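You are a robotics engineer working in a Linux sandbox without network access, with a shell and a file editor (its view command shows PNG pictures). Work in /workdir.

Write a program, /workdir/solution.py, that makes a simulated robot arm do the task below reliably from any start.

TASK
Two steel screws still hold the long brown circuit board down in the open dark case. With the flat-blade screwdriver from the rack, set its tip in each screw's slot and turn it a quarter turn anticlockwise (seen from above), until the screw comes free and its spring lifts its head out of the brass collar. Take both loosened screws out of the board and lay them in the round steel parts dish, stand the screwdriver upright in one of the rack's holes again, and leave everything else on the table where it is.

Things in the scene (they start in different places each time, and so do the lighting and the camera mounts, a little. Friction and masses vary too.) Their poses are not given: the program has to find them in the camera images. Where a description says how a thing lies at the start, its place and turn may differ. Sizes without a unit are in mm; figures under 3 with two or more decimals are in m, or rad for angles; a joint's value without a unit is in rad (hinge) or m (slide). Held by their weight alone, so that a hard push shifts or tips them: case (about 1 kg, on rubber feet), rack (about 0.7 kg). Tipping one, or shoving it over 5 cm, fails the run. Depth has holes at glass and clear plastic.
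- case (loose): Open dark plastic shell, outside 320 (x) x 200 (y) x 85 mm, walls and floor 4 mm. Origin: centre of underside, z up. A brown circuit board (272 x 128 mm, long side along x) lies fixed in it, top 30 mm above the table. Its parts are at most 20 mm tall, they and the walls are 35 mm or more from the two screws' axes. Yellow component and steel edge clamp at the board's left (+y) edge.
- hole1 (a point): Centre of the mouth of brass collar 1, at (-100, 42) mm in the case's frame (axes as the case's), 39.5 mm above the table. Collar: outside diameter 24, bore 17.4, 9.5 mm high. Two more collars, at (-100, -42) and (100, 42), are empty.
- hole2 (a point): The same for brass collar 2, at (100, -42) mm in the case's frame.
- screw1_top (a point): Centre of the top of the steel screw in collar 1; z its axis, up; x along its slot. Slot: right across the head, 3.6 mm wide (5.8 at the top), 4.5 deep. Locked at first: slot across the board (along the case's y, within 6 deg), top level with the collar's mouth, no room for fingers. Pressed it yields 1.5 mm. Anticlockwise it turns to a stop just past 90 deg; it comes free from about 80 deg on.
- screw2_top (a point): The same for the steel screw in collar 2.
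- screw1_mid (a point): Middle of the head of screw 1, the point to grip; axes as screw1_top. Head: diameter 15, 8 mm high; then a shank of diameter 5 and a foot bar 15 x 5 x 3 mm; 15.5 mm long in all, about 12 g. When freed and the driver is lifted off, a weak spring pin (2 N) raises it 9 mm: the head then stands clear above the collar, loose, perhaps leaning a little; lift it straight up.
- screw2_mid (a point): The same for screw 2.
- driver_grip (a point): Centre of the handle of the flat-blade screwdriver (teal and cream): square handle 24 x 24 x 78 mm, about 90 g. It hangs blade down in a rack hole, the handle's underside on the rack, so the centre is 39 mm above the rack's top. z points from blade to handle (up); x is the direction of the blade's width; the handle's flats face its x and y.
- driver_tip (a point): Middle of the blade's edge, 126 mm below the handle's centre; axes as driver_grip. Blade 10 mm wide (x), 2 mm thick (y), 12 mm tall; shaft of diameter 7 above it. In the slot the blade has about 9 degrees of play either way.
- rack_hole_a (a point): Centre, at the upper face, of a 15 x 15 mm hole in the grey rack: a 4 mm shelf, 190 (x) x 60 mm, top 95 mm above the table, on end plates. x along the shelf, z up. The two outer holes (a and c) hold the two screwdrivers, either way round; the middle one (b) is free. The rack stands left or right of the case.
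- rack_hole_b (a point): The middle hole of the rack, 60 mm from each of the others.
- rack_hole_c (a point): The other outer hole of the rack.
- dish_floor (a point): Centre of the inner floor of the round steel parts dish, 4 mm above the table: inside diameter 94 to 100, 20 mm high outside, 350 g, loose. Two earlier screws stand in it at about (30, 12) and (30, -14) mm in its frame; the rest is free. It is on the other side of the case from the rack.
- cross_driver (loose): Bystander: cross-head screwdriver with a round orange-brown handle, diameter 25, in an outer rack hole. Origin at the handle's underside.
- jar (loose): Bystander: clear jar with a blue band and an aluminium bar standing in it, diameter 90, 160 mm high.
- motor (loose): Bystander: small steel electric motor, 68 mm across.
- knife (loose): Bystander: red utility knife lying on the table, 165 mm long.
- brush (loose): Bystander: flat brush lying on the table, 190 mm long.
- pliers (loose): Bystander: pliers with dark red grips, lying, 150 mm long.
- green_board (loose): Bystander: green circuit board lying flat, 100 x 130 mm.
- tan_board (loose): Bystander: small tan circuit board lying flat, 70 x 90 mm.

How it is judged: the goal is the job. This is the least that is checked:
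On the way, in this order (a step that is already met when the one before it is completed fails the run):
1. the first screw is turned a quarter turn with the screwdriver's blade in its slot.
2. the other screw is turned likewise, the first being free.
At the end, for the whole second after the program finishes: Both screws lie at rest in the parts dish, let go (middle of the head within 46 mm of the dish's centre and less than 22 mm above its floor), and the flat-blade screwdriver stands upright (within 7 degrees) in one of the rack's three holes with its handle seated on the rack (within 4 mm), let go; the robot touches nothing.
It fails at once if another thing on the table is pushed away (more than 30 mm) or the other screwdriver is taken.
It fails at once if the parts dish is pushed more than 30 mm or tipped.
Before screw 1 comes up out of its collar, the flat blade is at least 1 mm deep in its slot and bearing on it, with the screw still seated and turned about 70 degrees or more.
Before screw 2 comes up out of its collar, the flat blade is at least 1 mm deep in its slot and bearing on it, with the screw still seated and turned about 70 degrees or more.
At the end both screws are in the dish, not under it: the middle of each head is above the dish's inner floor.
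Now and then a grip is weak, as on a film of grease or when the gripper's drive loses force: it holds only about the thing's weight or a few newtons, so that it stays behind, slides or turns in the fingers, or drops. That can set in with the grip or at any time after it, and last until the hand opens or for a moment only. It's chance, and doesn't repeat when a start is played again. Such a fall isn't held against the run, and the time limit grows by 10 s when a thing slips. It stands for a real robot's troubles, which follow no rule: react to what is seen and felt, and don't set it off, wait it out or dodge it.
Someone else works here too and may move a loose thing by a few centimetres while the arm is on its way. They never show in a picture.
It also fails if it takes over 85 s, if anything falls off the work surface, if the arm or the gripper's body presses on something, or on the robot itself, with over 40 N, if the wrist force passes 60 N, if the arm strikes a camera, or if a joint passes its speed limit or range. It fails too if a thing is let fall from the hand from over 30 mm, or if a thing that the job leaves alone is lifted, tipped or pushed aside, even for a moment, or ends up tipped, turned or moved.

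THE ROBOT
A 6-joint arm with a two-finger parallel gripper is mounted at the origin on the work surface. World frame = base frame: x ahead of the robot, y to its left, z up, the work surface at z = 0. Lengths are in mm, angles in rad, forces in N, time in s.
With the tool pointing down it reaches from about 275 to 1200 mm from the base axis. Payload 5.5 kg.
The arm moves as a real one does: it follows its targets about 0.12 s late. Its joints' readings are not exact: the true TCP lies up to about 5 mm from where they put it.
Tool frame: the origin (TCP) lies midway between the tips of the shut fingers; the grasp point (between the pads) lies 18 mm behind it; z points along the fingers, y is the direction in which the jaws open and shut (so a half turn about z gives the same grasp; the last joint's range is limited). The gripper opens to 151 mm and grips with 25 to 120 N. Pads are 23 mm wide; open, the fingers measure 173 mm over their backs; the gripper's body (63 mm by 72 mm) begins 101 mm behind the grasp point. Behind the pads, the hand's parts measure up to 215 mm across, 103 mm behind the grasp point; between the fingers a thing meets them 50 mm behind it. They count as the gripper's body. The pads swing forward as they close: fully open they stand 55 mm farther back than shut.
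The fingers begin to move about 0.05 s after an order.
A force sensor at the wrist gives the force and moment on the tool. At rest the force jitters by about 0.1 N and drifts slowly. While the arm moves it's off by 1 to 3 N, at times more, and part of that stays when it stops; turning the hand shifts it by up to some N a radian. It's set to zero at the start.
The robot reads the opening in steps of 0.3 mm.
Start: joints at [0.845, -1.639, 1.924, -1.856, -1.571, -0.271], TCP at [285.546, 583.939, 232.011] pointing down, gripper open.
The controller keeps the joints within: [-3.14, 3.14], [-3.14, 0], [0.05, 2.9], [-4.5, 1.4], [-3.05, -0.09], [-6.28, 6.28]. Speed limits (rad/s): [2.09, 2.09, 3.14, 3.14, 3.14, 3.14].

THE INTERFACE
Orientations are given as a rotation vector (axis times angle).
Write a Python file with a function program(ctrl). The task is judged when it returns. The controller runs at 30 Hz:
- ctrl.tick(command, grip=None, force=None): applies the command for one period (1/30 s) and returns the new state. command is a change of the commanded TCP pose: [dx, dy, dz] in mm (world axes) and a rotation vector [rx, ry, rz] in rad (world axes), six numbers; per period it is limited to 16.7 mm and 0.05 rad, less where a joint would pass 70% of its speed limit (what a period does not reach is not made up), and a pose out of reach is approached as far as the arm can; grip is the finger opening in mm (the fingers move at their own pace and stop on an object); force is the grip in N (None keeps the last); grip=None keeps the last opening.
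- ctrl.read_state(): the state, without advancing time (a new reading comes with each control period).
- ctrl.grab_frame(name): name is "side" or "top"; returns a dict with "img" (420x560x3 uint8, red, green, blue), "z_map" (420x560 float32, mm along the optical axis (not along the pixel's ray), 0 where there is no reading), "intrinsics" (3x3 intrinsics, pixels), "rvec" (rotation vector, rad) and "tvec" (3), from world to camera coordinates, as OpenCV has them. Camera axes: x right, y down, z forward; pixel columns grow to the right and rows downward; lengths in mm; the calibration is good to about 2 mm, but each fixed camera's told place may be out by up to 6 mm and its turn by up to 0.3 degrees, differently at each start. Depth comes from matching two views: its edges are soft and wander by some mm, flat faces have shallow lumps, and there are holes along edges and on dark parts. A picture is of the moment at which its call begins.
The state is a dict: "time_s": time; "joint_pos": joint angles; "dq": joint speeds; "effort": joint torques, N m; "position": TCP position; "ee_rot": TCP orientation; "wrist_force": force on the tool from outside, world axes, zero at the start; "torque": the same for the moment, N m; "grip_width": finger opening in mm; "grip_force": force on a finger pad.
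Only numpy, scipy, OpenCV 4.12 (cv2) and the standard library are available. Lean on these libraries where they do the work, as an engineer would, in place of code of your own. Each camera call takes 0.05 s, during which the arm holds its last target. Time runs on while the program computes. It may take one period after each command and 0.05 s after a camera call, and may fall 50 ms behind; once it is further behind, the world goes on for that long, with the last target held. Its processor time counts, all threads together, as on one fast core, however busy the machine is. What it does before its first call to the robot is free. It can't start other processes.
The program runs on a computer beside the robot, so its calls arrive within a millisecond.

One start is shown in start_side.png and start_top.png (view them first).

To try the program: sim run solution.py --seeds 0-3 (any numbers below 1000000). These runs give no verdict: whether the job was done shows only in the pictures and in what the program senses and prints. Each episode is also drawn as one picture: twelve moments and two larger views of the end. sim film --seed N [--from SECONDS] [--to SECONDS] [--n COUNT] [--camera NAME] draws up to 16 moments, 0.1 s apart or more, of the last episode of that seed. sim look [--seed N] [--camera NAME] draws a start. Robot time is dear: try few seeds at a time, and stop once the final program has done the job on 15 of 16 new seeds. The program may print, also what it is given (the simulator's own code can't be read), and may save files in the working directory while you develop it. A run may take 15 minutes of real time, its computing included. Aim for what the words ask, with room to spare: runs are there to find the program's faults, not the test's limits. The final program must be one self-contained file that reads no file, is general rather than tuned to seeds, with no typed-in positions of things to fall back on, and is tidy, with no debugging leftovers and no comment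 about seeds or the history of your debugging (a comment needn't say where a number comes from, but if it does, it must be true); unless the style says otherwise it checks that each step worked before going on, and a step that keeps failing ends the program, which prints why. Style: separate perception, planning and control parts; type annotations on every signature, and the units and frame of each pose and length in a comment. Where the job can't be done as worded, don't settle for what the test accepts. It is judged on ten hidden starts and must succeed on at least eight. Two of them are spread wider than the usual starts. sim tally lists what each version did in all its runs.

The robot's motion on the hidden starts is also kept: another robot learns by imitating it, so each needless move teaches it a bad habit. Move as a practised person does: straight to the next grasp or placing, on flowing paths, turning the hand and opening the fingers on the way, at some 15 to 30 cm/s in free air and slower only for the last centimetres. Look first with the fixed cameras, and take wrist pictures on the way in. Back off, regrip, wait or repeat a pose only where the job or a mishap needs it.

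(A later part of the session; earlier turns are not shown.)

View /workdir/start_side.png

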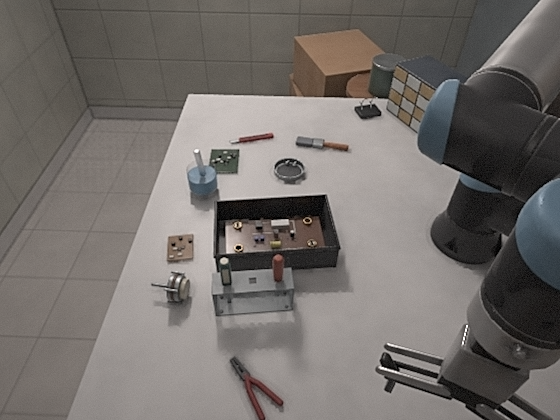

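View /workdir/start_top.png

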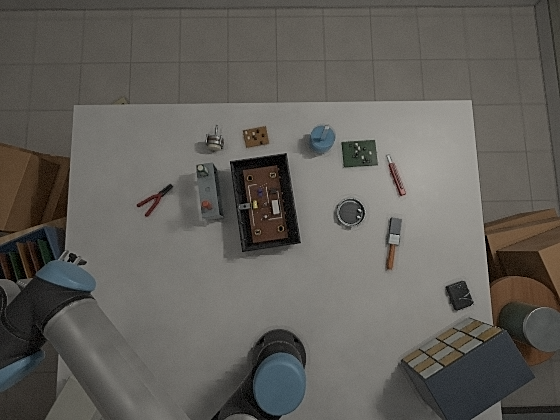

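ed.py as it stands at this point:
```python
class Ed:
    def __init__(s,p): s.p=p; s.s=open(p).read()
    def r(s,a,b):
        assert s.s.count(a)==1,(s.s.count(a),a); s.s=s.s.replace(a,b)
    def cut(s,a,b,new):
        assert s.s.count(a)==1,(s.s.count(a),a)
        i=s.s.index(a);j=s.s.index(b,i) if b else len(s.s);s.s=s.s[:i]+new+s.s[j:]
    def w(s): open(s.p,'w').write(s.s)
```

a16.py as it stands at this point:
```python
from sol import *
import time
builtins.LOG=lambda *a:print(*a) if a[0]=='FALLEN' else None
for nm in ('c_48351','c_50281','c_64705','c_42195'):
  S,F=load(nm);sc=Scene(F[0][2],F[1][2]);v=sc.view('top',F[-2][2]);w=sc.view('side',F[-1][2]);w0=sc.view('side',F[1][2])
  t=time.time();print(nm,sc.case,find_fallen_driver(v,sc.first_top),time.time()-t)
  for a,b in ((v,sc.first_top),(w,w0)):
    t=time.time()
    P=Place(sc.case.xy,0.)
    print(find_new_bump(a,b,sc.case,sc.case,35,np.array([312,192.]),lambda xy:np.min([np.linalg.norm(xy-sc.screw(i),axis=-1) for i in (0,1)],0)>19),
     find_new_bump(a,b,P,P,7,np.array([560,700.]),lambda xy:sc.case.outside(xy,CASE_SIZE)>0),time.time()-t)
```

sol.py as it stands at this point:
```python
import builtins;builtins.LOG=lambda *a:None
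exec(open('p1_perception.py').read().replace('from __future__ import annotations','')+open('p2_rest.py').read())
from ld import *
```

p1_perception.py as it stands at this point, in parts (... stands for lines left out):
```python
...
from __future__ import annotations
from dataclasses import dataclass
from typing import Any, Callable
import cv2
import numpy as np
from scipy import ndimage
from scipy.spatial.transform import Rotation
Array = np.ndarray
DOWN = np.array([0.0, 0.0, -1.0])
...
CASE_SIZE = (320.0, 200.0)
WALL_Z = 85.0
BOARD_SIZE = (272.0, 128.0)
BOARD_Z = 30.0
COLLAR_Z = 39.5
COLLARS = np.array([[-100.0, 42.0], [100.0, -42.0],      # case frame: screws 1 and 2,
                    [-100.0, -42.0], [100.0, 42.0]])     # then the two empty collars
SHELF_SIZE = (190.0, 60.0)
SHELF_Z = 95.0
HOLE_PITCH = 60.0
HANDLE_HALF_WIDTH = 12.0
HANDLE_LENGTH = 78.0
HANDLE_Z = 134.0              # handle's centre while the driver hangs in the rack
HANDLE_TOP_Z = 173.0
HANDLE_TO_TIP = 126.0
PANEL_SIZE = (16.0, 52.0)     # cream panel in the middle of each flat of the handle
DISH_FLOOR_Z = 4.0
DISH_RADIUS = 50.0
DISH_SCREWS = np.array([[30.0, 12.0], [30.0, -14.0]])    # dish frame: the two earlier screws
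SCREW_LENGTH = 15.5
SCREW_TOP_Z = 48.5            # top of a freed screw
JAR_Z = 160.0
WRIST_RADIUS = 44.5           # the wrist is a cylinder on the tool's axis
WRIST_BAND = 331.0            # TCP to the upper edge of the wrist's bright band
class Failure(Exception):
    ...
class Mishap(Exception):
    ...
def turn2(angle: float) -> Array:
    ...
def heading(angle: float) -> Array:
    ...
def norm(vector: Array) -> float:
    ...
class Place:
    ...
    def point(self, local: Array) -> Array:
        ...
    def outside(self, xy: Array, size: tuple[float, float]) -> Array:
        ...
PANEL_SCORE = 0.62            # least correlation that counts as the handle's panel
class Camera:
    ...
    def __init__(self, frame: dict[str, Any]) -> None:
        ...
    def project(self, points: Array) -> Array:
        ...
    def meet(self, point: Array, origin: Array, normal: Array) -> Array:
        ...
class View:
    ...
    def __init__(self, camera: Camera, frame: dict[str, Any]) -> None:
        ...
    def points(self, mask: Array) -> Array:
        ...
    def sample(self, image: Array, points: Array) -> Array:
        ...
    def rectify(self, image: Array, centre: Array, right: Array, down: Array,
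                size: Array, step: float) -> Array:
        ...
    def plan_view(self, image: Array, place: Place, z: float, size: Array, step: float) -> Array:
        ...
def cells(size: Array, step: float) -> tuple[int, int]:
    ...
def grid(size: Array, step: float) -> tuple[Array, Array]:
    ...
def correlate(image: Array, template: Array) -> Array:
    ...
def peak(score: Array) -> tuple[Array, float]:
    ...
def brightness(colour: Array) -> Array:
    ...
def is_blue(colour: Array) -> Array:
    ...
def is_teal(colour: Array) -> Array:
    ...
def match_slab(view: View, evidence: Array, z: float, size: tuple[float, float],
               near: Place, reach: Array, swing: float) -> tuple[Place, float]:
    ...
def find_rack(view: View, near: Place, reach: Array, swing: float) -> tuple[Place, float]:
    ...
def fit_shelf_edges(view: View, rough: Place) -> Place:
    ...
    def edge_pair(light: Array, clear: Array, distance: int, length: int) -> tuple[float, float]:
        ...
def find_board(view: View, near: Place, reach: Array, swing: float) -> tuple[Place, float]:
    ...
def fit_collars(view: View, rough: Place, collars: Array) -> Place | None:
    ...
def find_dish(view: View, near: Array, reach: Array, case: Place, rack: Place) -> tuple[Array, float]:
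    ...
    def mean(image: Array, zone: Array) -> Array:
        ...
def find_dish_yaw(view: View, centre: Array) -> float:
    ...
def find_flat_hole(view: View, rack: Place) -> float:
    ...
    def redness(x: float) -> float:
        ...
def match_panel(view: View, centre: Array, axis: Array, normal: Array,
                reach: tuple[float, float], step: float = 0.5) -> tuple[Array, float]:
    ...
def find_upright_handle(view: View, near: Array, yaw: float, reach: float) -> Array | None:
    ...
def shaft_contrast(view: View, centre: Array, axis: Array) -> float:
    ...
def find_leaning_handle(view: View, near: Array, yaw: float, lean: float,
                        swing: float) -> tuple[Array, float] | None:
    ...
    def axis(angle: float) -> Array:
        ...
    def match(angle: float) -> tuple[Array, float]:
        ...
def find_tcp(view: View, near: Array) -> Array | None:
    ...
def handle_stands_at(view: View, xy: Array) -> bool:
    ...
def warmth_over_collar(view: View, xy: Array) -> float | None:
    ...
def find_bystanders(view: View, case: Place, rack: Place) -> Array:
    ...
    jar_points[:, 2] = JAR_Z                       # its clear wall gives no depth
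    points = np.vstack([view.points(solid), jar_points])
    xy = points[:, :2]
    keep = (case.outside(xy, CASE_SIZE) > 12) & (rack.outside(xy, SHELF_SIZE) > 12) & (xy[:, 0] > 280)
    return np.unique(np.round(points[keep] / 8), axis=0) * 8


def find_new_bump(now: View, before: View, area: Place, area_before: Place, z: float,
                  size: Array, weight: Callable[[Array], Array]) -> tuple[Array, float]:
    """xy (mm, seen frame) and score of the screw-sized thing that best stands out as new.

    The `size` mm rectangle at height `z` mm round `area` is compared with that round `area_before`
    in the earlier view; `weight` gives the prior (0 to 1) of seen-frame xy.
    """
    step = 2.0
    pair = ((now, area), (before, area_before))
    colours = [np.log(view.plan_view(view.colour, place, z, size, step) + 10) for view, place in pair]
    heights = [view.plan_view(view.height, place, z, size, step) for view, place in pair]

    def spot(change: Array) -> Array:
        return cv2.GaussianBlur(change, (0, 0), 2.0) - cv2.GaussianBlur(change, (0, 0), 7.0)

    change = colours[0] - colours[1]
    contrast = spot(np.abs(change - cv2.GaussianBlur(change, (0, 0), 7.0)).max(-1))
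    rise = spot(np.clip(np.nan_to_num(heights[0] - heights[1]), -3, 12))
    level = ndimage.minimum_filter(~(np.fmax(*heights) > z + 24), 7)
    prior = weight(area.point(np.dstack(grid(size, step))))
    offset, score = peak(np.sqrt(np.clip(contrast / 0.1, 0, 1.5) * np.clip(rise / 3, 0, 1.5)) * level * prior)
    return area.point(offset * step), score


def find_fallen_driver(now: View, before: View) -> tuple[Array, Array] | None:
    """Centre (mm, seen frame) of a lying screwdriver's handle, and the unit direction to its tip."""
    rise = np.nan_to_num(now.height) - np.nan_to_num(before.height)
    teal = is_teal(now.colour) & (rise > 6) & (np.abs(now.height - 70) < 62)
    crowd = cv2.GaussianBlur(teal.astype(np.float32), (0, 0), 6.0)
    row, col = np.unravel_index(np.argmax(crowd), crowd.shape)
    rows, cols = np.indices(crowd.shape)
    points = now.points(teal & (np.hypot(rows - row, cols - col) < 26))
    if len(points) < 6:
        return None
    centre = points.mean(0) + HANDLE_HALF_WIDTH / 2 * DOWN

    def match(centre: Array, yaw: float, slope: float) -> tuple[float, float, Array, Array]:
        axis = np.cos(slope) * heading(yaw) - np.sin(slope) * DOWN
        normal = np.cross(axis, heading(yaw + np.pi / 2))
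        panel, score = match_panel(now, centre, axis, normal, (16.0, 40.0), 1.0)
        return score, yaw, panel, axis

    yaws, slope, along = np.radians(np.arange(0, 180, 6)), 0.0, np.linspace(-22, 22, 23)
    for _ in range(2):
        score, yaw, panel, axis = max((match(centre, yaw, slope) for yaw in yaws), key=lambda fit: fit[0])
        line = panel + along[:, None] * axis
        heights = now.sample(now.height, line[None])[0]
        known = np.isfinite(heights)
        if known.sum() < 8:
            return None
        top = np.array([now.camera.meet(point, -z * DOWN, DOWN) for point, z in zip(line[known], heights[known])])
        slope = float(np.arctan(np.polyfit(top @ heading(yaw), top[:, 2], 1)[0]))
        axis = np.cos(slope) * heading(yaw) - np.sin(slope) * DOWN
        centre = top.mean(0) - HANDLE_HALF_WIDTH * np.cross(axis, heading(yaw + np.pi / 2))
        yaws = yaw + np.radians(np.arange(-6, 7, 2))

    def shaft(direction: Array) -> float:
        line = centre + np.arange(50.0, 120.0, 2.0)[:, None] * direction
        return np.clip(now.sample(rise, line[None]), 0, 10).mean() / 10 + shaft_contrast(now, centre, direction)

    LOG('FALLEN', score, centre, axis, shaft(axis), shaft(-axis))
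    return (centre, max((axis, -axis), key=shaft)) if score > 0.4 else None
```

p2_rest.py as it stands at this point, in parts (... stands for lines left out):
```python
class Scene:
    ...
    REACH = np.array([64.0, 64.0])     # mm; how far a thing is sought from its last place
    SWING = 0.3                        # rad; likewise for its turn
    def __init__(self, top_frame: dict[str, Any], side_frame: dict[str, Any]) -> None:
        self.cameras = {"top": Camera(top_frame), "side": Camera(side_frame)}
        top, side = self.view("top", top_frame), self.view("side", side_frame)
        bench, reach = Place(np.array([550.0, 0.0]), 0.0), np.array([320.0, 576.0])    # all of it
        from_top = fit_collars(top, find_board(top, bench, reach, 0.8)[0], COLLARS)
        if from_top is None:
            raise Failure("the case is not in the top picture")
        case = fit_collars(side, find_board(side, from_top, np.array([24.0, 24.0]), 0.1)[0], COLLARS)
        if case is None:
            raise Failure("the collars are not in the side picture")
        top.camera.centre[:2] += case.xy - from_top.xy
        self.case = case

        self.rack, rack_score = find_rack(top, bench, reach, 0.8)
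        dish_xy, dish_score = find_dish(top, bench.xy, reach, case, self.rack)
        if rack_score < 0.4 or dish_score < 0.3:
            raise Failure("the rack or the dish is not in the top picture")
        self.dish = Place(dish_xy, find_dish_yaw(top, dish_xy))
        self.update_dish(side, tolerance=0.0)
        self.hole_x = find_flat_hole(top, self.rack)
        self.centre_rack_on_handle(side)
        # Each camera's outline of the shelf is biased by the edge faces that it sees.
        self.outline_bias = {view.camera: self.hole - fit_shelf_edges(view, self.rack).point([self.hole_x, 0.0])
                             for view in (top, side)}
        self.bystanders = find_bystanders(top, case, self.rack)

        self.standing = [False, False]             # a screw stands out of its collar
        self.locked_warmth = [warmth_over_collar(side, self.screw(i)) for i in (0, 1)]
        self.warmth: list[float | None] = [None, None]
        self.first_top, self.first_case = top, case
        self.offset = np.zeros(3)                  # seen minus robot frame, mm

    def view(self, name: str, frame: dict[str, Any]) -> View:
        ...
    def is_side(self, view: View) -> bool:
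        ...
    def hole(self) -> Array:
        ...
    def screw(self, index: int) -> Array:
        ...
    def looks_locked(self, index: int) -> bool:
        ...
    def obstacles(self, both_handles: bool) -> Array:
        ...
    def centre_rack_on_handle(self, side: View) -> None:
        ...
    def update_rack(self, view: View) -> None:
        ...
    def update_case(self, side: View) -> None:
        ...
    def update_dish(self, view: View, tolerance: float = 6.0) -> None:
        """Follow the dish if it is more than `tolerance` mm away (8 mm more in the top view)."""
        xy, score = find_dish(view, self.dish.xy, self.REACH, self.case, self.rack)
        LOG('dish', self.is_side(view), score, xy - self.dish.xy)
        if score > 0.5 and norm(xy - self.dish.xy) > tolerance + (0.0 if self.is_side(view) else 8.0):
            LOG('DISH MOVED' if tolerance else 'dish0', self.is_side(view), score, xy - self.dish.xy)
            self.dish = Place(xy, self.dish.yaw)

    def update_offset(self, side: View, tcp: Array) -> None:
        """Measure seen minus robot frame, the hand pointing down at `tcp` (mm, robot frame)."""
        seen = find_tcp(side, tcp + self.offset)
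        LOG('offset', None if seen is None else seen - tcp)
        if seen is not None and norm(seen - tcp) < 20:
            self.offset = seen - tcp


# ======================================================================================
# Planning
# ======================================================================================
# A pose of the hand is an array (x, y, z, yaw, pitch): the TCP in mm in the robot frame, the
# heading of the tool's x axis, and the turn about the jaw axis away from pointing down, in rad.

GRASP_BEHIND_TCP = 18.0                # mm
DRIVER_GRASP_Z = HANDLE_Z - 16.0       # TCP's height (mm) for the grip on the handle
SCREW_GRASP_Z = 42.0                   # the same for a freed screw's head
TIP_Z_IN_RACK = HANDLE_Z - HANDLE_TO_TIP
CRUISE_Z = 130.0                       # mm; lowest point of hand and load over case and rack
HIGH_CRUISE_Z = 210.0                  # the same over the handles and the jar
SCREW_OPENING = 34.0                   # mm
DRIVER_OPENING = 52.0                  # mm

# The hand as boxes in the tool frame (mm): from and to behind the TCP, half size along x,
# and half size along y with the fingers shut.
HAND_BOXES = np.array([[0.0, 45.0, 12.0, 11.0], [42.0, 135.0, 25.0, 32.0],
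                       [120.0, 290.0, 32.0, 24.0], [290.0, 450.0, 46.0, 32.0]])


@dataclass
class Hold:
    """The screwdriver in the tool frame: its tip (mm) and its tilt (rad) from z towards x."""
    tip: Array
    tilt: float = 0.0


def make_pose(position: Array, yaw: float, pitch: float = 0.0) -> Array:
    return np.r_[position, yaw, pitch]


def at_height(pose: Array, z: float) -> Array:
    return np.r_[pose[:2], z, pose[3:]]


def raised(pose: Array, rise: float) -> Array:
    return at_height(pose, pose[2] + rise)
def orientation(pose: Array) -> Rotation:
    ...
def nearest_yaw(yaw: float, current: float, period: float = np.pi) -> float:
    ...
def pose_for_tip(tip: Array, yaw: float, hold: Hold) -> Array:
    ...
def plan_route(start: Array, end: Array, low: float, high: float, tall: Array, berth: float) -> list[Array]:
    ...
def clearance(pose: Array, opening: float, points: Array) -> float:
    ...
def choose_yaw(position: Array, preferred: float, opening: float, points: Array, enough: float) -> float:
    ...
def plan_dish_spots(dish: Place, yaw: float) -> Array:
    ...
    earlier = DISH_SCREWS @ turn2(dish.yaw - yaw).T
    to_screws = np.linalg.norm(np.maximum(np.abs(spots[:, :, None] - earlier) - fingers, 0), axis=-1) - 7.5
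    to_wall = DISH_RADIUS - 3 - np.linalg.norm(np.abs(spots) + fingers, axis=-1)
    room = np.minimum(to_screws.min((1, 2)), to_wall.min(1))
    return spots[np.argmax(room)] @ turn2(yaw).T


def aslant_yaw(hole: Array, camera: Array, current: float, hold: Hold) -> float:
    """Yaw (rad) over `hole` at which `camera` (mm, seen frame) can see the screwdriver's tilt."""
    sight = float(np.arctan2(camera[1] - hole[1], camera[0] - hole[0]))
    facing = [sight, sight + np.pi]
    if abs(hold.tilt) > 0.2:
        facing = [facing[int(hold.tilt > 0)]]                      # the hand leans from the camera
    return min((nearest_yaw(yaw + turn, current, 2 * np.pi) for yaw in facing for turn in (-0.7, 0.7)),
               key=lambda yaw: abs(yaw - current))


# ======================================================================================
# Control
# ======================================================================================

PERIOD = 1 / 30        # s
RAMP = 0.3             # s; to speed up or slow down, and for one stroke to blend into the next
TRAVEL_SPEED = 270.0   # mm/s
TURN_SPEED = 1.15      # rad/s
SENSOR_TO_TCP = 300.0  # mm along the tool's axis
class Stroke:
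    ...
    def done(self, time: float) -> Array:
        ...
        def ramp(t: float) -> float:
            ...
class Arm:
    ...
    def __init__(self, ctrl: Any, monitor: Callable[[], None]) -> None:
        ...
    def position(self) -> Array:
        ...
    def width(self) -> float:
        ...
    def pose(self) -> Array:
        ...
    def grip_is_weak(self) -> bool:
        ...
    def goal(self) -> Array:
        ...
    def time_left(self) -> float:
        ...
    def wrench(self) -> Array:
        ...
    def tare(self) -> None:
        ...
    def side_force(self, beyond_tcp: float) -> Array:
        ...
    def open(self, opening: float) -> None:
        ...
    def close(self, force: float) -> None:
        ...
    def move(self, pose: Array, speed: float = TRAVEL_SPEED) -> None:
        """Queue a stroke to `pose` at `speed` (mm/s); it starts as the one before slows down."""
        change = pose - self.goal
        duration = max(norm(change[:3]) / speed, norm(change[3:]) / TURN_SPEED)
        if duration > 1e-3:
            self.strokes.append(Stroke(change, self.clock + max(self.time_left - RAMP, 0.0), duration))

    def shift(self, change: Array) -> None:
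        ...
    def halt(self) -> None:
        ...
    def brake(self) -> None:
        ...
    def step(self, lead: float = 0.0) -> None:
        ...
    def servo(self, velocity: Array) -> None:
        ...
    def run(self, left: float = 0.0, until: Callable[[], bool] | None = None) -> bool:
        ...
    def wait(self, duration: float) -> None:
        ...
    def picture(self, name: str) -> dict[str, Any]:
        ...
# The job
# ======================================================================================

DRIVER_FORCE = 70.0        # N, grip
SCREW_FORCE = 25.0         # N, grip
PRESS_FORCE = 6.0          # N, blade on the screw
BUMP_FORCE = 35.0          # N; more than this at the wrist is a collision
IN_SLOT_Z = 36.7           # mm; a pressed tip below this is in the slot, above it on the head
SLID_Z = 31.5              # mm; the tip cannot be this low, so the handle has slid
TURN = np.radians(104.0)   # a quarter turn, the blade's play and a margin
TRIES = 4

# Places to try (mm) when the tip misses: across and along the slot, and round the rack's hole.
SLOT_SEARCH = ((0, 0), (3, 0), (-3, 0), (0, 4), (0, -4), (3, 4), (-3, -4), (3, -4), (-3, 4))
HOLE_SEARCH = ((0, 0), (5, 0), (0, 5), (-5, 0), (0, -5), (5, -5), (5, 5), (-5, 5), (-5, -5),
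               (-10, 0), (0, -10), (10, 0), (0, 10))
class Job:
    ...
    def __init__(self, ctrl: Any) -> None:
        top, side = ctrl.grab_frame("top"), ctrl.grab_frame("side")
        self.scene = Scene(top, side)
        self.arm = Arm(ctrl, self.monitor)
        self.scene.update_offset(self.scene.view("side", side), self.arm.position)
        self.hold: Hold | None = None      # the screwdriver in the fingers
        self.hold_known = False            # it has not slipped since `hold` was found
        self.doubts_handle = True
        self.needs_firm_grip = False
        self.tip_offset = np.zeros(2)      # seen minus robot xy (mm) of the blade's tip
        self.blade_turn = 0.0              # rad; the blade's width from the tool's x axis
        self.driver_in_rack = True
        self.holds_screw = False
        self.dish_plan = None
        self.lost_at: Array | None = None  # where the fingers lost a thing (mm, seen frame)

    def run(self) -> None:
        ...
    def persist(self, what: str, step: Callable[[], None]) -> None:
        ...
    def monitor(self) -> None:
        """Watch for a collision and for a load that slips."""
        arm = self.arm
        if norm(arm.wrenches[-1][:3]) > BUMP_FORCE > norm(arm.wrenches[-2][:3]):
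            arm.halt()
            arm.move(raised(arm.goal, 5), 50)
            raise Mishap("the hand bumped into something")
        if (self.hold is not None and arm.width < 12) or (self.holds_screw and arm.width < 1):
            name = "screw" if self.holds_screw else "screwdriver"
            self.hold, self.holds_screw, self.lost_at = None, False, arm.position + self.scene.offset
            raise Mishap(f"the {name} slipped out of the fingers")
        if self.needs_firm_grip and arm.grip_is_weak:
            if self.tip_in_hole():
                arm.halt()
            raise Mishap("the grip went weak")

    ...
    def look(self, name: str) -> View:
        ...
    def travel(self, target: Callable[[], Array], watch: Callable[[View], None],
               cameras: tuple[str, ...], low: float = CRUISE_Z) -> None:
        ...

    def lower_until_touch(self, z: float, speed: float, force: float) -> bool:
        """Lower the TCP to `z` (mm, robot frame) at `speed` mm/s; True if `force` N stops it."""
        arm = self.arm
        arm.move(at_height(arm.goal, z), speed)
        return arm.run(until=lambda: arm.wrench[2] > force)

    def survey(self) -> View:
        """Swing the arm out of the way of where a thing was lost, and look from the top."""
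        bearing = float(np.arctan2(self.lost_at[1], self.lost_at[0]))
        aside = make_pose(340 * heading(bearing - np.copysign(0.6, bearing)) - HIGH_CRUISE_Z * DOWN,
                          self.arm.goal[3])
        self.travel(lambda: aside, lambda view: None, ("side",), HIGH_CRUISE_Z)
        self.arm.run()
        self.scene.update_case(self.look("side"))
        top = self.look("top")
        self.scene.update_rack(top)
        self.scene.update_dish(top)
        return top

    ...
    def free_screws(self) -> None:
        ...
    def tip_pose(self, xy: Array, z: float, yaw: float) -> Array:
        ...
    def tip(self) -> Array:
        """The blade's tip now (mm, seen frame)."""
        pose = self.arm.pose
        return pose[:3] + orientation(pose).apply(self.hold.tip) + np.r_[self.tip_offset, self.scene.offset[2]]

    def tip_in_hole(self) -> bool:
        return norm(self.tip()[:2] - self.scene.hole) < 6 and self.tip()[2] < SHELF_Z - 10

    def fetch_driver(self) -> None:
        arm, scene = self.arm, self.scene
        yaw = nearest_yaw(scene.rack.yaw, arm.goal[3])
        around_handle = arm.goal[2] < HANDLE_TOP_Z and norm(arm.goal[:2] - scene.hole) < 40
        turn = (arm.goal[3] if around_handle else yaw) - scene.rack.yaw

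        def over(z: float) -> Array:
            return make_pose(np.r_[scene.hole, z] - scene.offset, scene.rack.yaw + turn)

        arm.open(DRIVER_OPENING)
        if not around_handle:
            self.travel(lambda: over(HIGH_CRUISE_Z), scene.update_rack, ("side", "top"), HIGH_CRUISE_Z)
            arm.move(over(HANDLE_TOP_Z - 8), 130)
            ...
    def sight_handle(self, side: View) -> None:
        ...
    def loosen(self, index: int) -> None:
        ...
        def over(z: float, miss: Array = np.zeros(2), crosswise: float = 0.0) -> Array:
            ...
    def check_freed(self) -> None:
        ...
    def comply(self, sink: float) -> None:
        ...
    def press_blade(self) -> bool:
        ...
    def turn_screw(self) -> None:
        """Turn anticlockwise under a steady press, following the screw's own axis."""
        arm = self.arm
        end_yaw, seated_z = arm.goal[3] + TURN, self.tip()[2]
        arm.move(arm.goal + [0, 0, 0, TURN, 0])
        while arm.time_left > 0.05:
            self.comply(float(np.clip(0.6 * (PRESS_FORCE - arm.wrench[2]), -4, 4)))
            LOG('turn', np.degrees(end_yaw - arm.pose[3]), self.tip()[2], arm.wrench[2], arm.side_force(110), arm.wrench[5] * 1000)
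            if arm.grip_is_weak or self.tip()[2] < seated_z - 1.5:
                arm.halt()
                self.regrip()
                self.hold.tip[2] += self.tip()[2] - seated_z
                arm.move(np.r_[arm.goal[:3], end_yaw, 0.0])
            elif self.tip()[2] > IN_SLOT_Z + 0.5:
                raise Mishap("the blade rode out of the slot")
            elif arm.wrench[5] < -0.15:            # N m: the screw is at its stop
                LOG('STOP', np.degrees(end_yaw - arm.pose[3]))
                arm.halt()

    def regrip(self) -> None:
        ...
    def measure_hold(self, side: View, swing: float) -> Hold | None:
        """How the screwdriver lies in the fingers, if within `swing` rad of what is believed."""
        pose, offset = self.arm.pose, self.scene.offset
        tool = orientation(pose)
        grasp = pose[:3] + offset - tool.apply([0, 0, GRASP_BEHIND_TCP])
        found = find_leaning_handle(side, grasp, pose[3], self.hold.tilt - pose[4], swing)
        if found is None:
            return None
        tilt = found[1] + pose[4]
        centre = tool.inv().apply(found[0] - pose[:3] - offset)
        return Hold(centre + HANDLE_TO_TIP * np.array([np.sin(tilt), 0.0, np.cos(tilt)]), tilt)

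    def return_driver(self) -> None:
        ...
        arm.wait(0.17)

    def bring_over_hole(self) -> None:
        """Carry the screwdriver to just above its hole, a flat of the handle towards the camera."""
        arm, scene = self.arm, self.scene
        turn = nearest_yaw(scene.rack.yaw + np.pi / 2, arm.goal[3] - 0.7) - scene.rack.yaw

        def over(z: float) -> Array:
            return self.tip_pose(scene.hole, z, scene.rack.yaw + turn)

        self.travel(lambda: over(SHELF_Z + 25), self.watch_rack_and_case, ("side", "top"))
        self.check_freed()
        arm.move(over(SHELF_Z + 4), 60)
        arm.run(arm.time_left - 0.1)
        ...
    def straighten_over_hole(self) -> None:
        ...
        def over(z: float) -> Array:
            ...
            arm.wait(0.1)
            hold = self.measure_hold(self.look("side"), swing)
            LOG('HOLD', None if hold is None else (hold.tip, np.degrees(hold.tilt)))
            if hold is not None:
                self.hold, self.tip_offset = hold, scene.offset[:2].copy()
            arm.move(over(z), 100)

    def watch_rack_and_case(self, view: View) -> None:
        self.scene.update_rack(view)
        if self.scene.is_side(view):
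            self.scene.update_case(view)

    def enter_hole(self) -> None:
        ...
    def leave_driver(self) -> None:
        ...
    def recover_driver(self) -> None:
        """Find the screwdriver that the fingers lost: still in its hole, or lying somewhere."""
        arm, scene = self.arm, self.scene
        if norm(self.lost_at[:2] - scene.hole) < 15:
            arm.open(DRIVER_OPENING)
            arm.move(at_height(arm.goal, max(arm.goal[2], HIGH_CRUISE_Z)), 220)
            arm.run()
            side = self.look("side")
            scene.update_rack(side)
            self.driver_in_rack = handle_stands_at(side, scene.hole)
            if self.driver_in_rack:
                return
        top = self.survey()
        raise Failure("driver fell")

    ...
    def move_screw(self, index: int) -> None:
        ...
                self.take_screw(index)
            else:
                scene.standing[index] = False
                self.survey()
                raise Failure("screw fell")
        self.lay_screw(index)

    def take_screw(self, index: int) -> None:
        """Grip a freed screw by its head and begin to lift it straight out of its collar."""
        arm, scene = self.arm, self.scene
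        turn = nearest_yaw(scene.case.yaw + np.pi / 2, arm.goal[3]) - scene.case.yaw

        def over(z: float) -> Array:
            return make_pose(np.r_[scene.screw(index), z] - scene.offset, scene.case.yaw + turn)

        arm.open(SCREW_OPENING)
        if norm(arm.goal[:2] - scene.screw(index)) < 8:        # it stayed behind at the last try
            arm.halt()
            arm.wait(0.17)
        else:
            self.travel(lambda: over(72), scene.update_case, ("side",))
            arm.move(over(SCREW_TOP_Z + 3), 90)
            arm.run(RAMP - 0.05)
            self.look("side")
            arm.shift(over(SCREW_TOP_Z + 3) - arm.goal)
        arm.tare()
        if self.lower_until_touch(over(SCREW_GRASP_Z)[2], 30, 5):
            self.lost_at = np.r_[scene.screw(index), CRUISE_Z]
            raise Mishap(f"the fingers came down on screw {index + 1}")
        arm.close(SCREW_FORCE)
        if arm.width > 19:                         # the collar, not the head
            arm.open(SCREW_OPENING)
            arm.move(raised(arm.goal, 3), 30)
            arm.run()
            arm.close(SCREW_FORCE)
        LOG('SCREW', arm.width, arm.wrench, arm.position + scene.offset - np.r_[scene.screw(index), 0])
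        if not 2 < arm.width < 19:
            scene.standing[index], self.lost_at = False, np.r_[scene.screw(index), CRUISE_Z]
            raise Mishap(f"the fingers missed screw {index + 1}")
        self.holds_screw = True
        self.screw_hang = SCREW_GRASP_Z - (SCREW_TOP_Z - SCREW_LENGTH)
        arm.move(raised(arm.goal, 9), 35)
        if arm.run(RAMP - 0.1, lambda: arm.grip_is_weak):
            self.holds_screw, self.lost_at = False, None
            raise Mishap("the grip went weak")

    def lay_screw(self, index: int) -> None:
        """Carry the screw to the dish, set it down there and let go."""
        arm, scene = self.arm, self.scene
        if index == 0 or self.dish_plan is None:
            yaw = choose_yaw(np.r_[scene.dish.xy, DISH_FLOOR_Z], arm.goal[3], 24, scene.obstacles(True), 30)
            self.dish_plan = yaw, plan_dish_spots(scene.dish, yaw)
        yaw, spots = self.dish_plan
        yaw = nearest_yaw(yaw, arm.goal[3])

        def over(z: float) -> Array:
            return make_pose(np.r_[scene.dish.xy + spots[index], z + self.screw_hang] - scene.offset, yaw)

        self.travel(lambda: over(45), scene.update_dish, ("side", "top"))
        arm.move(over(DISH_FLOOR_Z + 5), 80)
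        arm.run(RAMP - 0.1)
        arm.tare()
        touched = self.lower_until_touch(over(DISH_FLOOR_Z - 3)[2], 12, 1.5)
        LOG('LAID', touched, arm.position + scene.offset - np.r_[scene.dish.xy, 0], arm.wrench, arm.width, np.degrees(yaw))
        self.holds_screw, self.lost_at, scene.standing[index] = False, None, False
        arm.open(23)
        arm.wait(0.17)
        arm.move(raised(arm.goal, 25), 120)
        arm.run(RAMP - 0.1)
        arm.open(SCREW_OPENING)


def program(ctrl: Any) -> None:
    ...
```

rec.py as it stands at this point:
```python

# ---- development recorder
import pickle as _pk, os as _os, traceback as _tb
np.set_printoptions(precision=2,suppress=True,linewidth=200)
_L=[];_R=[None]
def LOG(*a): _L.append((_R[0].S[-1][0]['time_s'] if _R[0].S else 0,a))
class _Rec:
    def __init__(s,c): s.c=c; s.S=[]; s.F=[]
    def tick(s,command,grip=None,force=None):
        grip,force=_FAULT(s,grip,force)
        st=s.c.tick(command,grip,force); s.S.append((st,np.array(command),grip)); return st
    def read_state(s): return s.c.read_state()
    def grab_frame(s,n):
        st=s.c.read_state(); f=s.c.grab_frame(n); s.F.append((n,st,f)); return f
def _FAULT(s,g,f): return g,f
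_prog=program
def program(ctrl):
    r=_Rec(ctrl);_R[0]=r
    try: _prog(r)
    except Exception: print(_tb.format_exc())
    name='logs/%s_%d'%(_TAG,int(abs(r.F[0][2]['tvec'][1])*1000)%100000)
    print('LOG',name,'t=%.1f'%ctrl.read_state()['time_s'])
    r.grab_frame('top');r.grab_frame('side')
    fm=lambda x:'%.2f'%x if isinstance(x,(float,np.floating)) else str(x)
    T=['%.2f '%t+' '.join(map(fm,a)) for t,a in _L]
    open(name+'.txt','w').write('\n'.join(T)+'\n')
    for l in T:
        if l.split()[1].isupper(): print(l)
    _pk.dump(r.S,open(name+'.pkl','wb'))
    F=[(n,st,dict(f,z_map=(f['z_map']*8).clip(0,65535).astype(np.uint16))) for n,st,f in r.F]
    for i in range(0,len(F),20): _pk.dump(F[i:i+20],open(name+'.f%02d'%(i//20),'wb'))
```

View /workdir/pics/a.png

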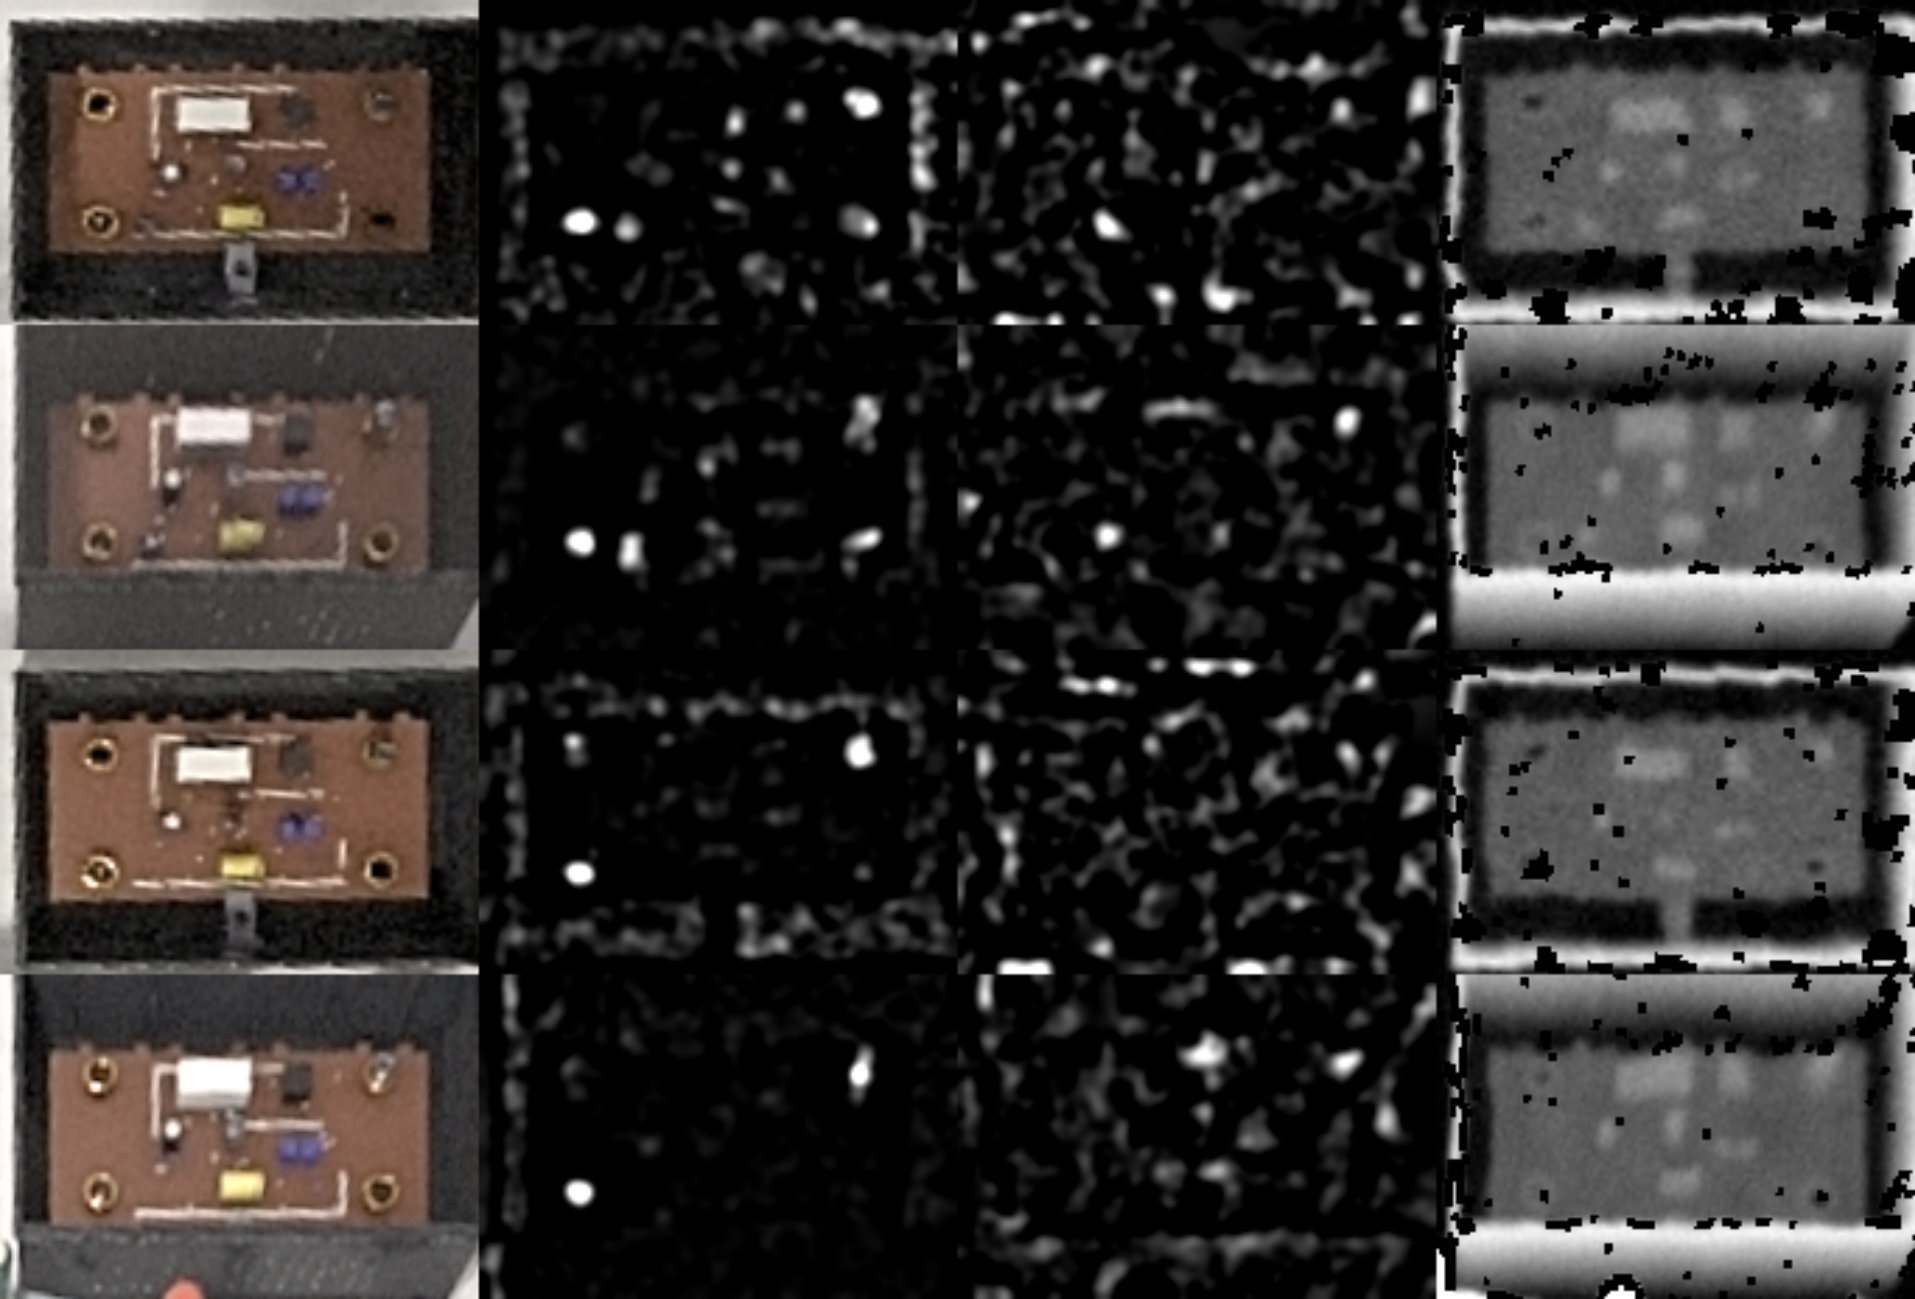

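```bash
cd /workdir; python3 - <<'E'
from ed import *
e=Ed('p1_perception.py')
e.cut('def find_new_bump','def find_fallen_driver','''def new_bumps(now: View, before: View, area: Place, area_before: Place, z: float,
              size: Array, step: float) -> Array:
    """Map (NaN where hidden) of how much something of a screw's size stands out as new.

    The `size` mm rectangle at height `z` mm round `area` is compared, every `step` mm, with
    that round `area_before` in the earlier view.
    """
    pair = ((now, area), (before, area_before))
    colours = [np.log(view.plan_view(view.colour, place, z, size, step) + 30) for view, place in pair]
    heights = [view.plan_view(view.height, place, z, size, step) for view, place in pair]

    def blur(image: Array, sigma: float) -> Array:
        return cv2.GaussianBlur(image, (0, 0), sigma / step)

    change = colours[0] - colours[1]
    contrast = np.abs(change - blur(change, 14)).max(-1)
    rise = np.clip(np.nan_to_num(heights[0] - heights[1]), -3, 12)
    score = np.sqrt(np.clip((blur(contrast, 4) - blur(contrast, 14)) / 0.1, 0, 2)
                    * np.clip((blur(rise, 4) - blur(rise, 14)) / 3, 0, 2))
    return np.where(ndimage.maximum_filter(np.fmax(*heights) > z + 24, 7), np.nan, score)


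''')
e.r('''def find_fallen_driver(now: View, before: View) -> tuple[Array, Array] | None:
    """Centre (mm, seen frame) of a lying screwdriver's handle, and the unit direction to its tip."""
    rise = np.nan_to_num(now.height) - np.nan_to_num(before.height)
    teal = is_teal(now.colour) & (rise > 6) & (np.abs(now.height - 70) < 62)
''','''def find_fallen_driver(now: View, before: View, near: Array) -> tuple[Array, Array] | None:
    """Centre (mm, seen frame) of a handle lying round `near`, and the unit direction to the tip."""
    rise = np.nan_to_num(now.height) - np.nan_to_num(before.height)
    teal = is_teal(now.colour) & (rise > 6) & (np.abs(now.height - 70) < 62)
    teal[teal] = np.linalg.norm(now.points(teal)[:, :2] - near[:2], axis=1) < 350
''')
e.cut('    def shaft(direction',"    LOG('FALLEN'",'''    new = now.points((cv2.blur(rise, (3, 3)) > 3) & np.isfinite(now.height))

    def shaft(direction: Array) -> float:
        line = centre + np.arange(55.0, 120.0, 4.0)[:, None, None] * direction
        return float(np.minimum(np.sum(np.linalg.norm(new - line, axis=-1) < 12, axis=1), 6).mean())

''')
e.w()
e=Ed('p2_rest.py')
e.r("self.first_top, self.first_case = top, case","self.first_top, self.first_side, self.first_case = top, side, case")
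e.r('''    def update_offset(''','''    def find_fallen_screw(self, top: View, side: View, near: Array, others: list[Array]) -> Array | None:
        """Spot (mm, seen frame) on the board or the table of a screw lost at `near`.

        `others` are the xy of screws known to be elsewhere.
        """
        step, table = 2.0, Place(near[:2], 0.0)
        found = []
        for area, area_before, z, size in ((self.case, self.first_case, BOARD_Z, np.array(BOARD_SIZE)),
                                           (table, table, 0.0, np.array([600.0, 600.0]))):
            above, aslant = (new_bumps(now, before, area, area_before, z + 6, size, step)
                             for now, before in ((top, self.first_top), (side, self.first_side)))
            above = np.nan_to_num(above)
            both = np.sqrt(ndimage.maximum_filter(above, 7) * aslant)
            score = np.where(np.isnan(aslant), 0.75 * above, both)
            xy = area.point(np.dstack(grid(size, step)))
            score *= np.exp(-np.linalg.norm(xy - near[:2], axis=-1) / 900)
            for other in others:
                score[np.linalg.norm(xy - other, axis=-1) < 22] = 0
            if area is table:
                score[self.case.outside(xy, CASE_SIZE) < 5] = 0
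            offset, best = peak(score)
            found.append((best, np.r_[area.point(offset * step), z]))
        LOG('FOUND', found)
        best, spot = max(found, key=lambda entry: entry[0])
        return spot if best > 0.55 else None

    def update_offset(''')
e.r('''def aslant_yaw(hole: Array, camera: Array, current: float, hold: Hold) -> float:
    """Yaw (rad) over `hole` at which `camera` (mm, seen frame) can see the screwdriver's tilt."""
    sight = float(np.arctan2(camera[1] - hole[1], camera[0] - hole[0]))
    facing = [sight, sight + np.pi]
    if abs(hold.tilt) > 0.2:
        facing = [facing[int(hold.tilt > 0)]]                      # the hand leans from the camera
    return min((nearest_yaw(yaw + turn, current, 2 * np.pi) for yaw in facing for turn in (-0.7, 0.7)),
               key=lambda yaw: abs(yaw - current))
''','''def aslant_yaws(hole: Array, camera: Array, current: float, hold: Hold, points: Array) -> list[float]:
    """Yaws (rad, best first) over `hole` at which `camera` can see how the screwdriver is tilted.

    A leaning hand points away from the camera and keeps clear of `points` (all mm, seen frame).
    """
    sight = float(np.arctan2(camera[1] - hole[1], camera[0] - hole[0]))
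    if abs(hold.tilt) < 0.5:
        return sorted((nearest_yaw(sight + turn, current) for turn in (-0.7, 0.7)), key=lambda y: abs(y - current))
    away = sight + np.pi * (hold.tilt > 0)
    yaws = [nearest_yaw(away + turn, current, 2 * np.pi) for turn in (0.7, -0.7)]
    poses = [pose_for_tip(np.r_[hole, TIP_Z_IN_RACK], yaw, hold) for yaw in yaws]
    return [pose[3] for pose in poses if within_reach(pose) and clearance(pose, 46, points) > 3]


def within_reach(pose: Array) -> bool:
    """Whether the arm's wrist is a comfortable distance from the base at `pose`."""
    return 330 < norm((pose[:3] - orientation(pose).apply([0.0, 0.0, 400.0]))[:2]) < 1100


def plan_lying_grasp(centre: Array, axis: Array, current: float, points: Array) -> tuple[Array, Hold] | None:
    """Grasp of a handle at `centre` (mm) whose tip lies along the unit `axis`, clear of `points`.

    The hand leans towards the handle's butt, so that it need not lie flat to hang the driver up.
    """
    pointing = float(np.arctan2(axis[1], axis[0]))
    yaw = nearest_yaw(pointing, current)
    sign = np.sign(np.cos(yaw - pointing))
    for lean in np.radians(np.arange(40, -1, -5)):
        for along in (0.0, 10.0, -10.0, 20.0):
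            pose = make_pose(centre + along * axis, yaw, -sign * lean)
            tool = orientation(pose)
            pose[:3] += tool.apply([0.0, 0.0, (9 - 11.5 * np.sin(lean)) / np.cos(lean)])
            tip, direction = tool.inv().apply([centre + HANDLE_TO_TIP * axis - pose[:3], axis])
            tilt = float(np.arctan2(direction[0], direction[2]))
            if abs(tilt) < MAX_TILT and within_reach(pose) and clearance(pose, LYING_OPENING, points) > 3:
                return pose, Hold(tip, tilt)
    return None
''')
e.r("DRIVER_OPENING = 52.0                  # mm\n","DRIVER_OPENING = 52.0                  # mm\nLYING_OPENING = 42.0                   # mm; for a fallen screwdriver\nMAX_TILT = np.radians(82)              # of a screwdriver in the fingers that can still be hung up\n")
e.r("        duration = max(norm(change[:3]) / speed, norm(change[3:]) / TURN_SPEED)\n","""        leaning = max(abs(pose[4]), abs(self.goal[4])) > 0.3       # the wrist then swings wide
        duration = max(norm(change[:3]) / speed, norm(change[3:]) / (TURN_SPEED / 2 if leaning else TURN_SPEED))
""")
e.r('''    def survey(self) -> View:
        """Swing the arm out of the way of where a thing was lost, and look from the top."""''','''    def survey(self) -> tuple[View, View]:
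        """Swing the arm out of the way of where a thing was lost; the top and the side view."""''')
e.r('''        self.scene.update_case(self.look("side"))
        top = self.look("top")
        self.scene.update_rack(top)
        self.scene.update_dish(top)
        return top
''','''        top, side = self.look("top"), self.look("side")
        self.scene.update_case(side)
        self.scene.update_rack(top)
        self.scene.update_dish(top)
        return top, side
''')
e.r('''        pose, offset = self.arm.pose, self.scene.offset
        tool = orientation(pose)
        grasp = pose[:3] + offset - tool.apply([0, 0, GRASP_BEHIND_TCP])
        found = find_leaning_handle(side, grasp, pose[3], self.hold.tilt - pose[4], swing)
        if found is None:
            return None
        tilt = found[1] + pose[4]
        centre = tool.inv().apply(found[0] - pose[:3] - offset)
        return Hold(centre + HANDLE_TO_TIP * np.array([np.sin(tilt), 0.0, np.cos(tilt)]), tilt)
''','''        pose = self.arm.pose
        tool, tcp = orientation(pose), pose[:3] + self.scene.offset
        expected = tcp + tool.apply(self.hold.tip - self.hold.shaft)
        found = find_leaning_handle(side, expected, pose[3], self.hold.tilt - pose[4], swing)
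        if found is None:
            return None
        hold = Hold(tool.inv().apply(found[0] - tcp), found[1] + pose[4])
        return Hold(hold.tip + hold.shaft, hold.tilt)
''')
e.r("GRASP_BEHIND_TCP = 18.0                # mm\n","")
e.r('''    tilt: float = 0.0
''','''    tilt: float = 0.0

    @property
    def shaft(self) -> Array:
        """From the handle's centre to the tip (mm, tool frame)."""
        return HANDLE_TO_TIP * np.array([np.sin(self.tilt), 0.0, np.cos(self.tilt)])
''')
e.cut('''        def over(z: float) -> Array:
            yaw = aslant_yaw''','    def watch_rack_and_case','''        def yaws() -> list[float]:
            found = aslant_yaws(scene.hole, scene.cameras["side"].centre, arm.goal[3], self.hold,
                                scene.obstacles(False))
            if not found:
                raise Failure("there is no room at the rack to lean the hand as the screwdriver needs")
            return found

        def measure(swing: float) -> bool:
            arm.run()
            arm.wait(0.1)
            hold = self.measure_hold(self.look("side"), swing)
            LOG('HOLD', None if hold is None else (hold.tip, np.degrees(hold.tilt)))
            if hold is not None:
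                self.hold, self.tip_offset = hold, scene.offset[:2].copy()
            return hold is not None

        for yaw in yaws():
            self.travel(lambda: self.tip_pose(scene.hole, SHELF_Z + 75, yaw), self.watch_rack_and_case,
                        ("side", "top"))
            if measure(0.8):
                break
        else:
            raise Mishap("the screwdriver does not show in the fingers")
        yaw = min(yaws(), key=lambda choice: abs(choice - arm.goal[3]))
        arm.move(self.tip_pose(scene.hole, SHELF_Z + 40, yaw), 100)
        measure(0.1)
        arm.move(self.tip_pose(scene.hole, SHELF_Z + 12, yaw), 80)

''')
e.cut('''        top = self.survey()
        raise Failure("driver fell")''','    def take_screw','''        top, _ = self.survey()
        self.driver_in_rack = handle_stands_at(top, scene.hole)
        if not self.driver_in_rack:
            self.pick_up_driver(top)

    def pick_up_driver(self, top: View) -> None:
        """Grip the screwdriver where it lies."""
        arm, scene = self.arm, self.scene
        found = find_fallen_driver(top, scene.first_top, self.lost_at)
        if found is None:
            raise Mishap("the fallen screwdriver does not show")
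        plan = plan_lying_grasp(*found, arm.goal[3], scene.obstacles(False))
        LOG('PLAN', plan)
        if plan is None:
            raise Failure("the fallen screwdriver lies where the hand cannot take it")
        grasp, hold = plan

        def over(rise: float) -> Array:
            return raised(grasp, rise) - np.r_[scene.offset, 0.0, 0.0]

        arm.open(LYING_OPENING)
        self.travel(lambda: over(CRUISE_Z - grasp[2]), lambda view: None, ("side",))
        arm.move(over(22), 110)
        arm.run(0.1)
        arm.tare()
        if self.lower_until_touch(over(0)[2], 20, 4):
            arm.move(raised(arm.goal, 1), 20)
        arm.close(DRIVER_FORCE)
        LOG('LYING', arm.width, arm.wrench, arm.pose - over(0))
        self.lost_at = found[0]
        if not 18 < arm.width < 36:
            arm.open(LYING_OPENING)
            raise Mishap("the fingers missed the fallen screwdriver")
        self.hold, self.tip_offset = hold, scene.offset[:2].copy()
        arm.move(raised(arm.goal, 30), 80)

    # ---- the screws ----

    def move_screw(self, index: int) -> None:
        """Carry on from wherever the last try ended, until a screw lies in the dish."""
        scene = self.scene
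        if self.lost_at is not None and not self.holds_screw:
            by_collar = norm(self.lost_at[:2] - scene.screw(index)) < 5 and self.lost_at[2] < SCREW_GRASP_Z + 30
            if not (by_collar and scene.standing[index]):
                scene.standing[index] = False
                spot = self.seek_screw(index)
                if norm(spot[:2] - scene.dish.xy) < DISH_RADIUS - 7:
                    self.lost_at = None
                    return
                scene.standing[index] = norm(spot[:2] - scene.screw(index)) < 14
                if not scene.standing[index]:
                    self.pick_up_screw(spot)
        if not self.holds_screw:
            self.take_screw(index)
        self.lay_screw(index)

    def seek_screw(self, index: int) -> Array:
        """Where a lost screw has come to rest (mm, seen frame)."""
        scene = self.scene
        if norm(self.lost_at[:2] - scene.dish.xy) < DISH_RADIUS - 15 and self.lost_at[2] < 45:
            return self.lost_at
        self.arm.open(SCREW_OPENING)
        top, side = self.survey()
        self.clutter = top.points(cv2.medianBlur(np.nan_to_num(top.height), 3) > 6)
        spot = scene.find_fallen_screw(top, side, self.lost_at, self.laid + [scene.screw(1)] * (index == 0))
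        if spot is None:
            raise Mishap(f"fallen screw {index + 1} does not show where the hand could take it")
        return spot

    def pick_up_screw(self, spot: Array) -> None:
        """Grip a screw that lies on the surface at `spot` (mm, seen frame)."""
        arm, scene = self.arm, self.scene
        clutter = self.clutter[(np.linalg.norm(self.clutter[:, :2] - spot[:2], axis=1) > 14)
                               & (np.abs(self.clutter[:, 2] - spot[2] - 25) < 20)]
        yaw = choose_yaw(spot, arm.goal[3], SCREW_OPENING, np.vstack([clutter, scene.obstacles(True)]), 8)

        def over(rise: float) -> Array:
            return make_pose(spot - rise * DOWN - scene.offset, yaw)

        self.travel(lambda: over(50), lambda view: None, ("side",))
        arm.move(over(20), 80)
        arm.run(RAMP - 0.1)
        arm.tare()
        if self.lower_until_touch(over(2.5)[2], 20, 3):
            arm.move(raised(arm.goal, 1), 20)
        arm.close(SCREW_FORCE)
        LOG('LYING', arm.width, arm.wrench, arm.pose - over(0))
        self.lost_at = spot
        if not 2 < arm.width < 19:
            arm.open(SCREW_OPENING)
            raise Mishap("the fingers missed the fallen screw")
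        self.holds_screw, self.screw_hang = True, arm.position[2] - over(0)[2]
        arm.move(raised(arm.goal, 9), 35)

''')
e.r("        self.holds_screw, self.lost_at, scene.standing[index] = False, None, False\n","        self.holds_screw, self.lost_at, scene.standing[index] = False, None, False\n        self.laid.append(scene.dish.xy + spots[index])\n")
e.r("        self.dish_plan = None\n","        self.dish_plan = None\n        self.laid = []\n")
e.r("IN_SLOT_Z = 36.7 ","IN_SLOT_Z = 36.0 ");e.r("SLID_Z = 31.5 ","SLID_Z = 31.0 ");e.r("IN_SLOT_Z + 0.5","IN_SLOT_Z + 1");e.r("TRIES = 4","TRIES = 5")
e.r('''            arm.move(raised(arm.goal, 5), 50)
''','''            arm.origin[2] += 4.0
''')
e.w()
s=open('rec.py').read()
s=s.replace("    r.grab_frame('top');r.grab_frame('side')\n","    try: r.grab_frame('top');r.grab_frame('side')\n    except BaseException: pass\n").replace("    except Exception: print(_tb","    except BaseException: print(_tb").replace("ctrl.read_state()['time_s']","r.S[-1][0]['time_s']")
open('rec.py','w').write(s)
E
cat > a16.py <<'E'
from sol import *
import time
builtins.LOG=lambda *a:print(*a) if a[0] in('FALLEN','FOUND') else None
for nm,near in (('c_48351',[400,200]),('c_50281',[380,-180]),('c_64705',[463,147]),('c_42195',[540,-60])):
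  S,F=load(nm);sc=Scene(F[0][2],F[1][2]);v=sc.view('top',F[-2][2]);w=sc.view('side',F[-1][2]);near=np.array(near,float)
  r=find_fallen_driver(v,sc.first_top,near);print(nm,r)
  if r: print(plan_lying_grasp(*r,0.,sc.obstacles(False)))
  t=time.time();print(sc.find_fallen_screw(v,w,near,[sc.screw(1)]),time.time()-t)
E
OMP_NUM_THREADS=1 python3 a16.py
```

```text
FALLEN 0.9209586381912231 [374.4  149.42  54.94] [0.4  0.83 0.39] 2.411764705882353 3.1176470588235294
c_48351 (array([374.4 , 149.42,  54.94]), array([-0.4 , -0.83, -0.39]))
None
FOUND [(0.8402988314628601, array([396.86,  72.05,  30.  ])), (0.289875328540802, array([468.16, 228.9 ,   0.  ]))]
[396.86  72.05  30.  ] 0.06207108497619629
FALLEN 0.8779959082603455 [ 460.29 -120.54   12.97] [-0.34  0.94  0.09] 0.47058823529411764 6.0
c_50281 (array([ 460.29, -120.54,   12.97]), array([ 0.34, -0.94, -0.09]))
(array([ 467.65, -140.78,    5.22,   -1.22,   -0.26]), Hold(tip=array([99.63,  0.  , 29.97]), tilt=1.2222229125315933))
FOUND [(0.5794704556465149, array([439.12, -22.35,  30.  ])), (1.4545387029647827, array([ 478.13, -168.66,    0.  ]))]
[ 478.13 -168.66    0.  ] 0.06605267524719238
c_64705 None
FOUND [(1.4864530563354492, array([501.91, 137.84,  30.  ])), (0.29169055819511414, array([483.12, 354.9 ,   0.  ]))]
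[501.91 137.84  30.  ] 0.06165933609008789
c_42195 None
FOUND [(0.35612988471984863, array([516.57, 175.37,  30.  ])), (1.4908959865570068, array([ 529.24, -169.1 ,    0.  ]))]
[ 529.24 -169.1     0.  ] 0.06240224838256836
```

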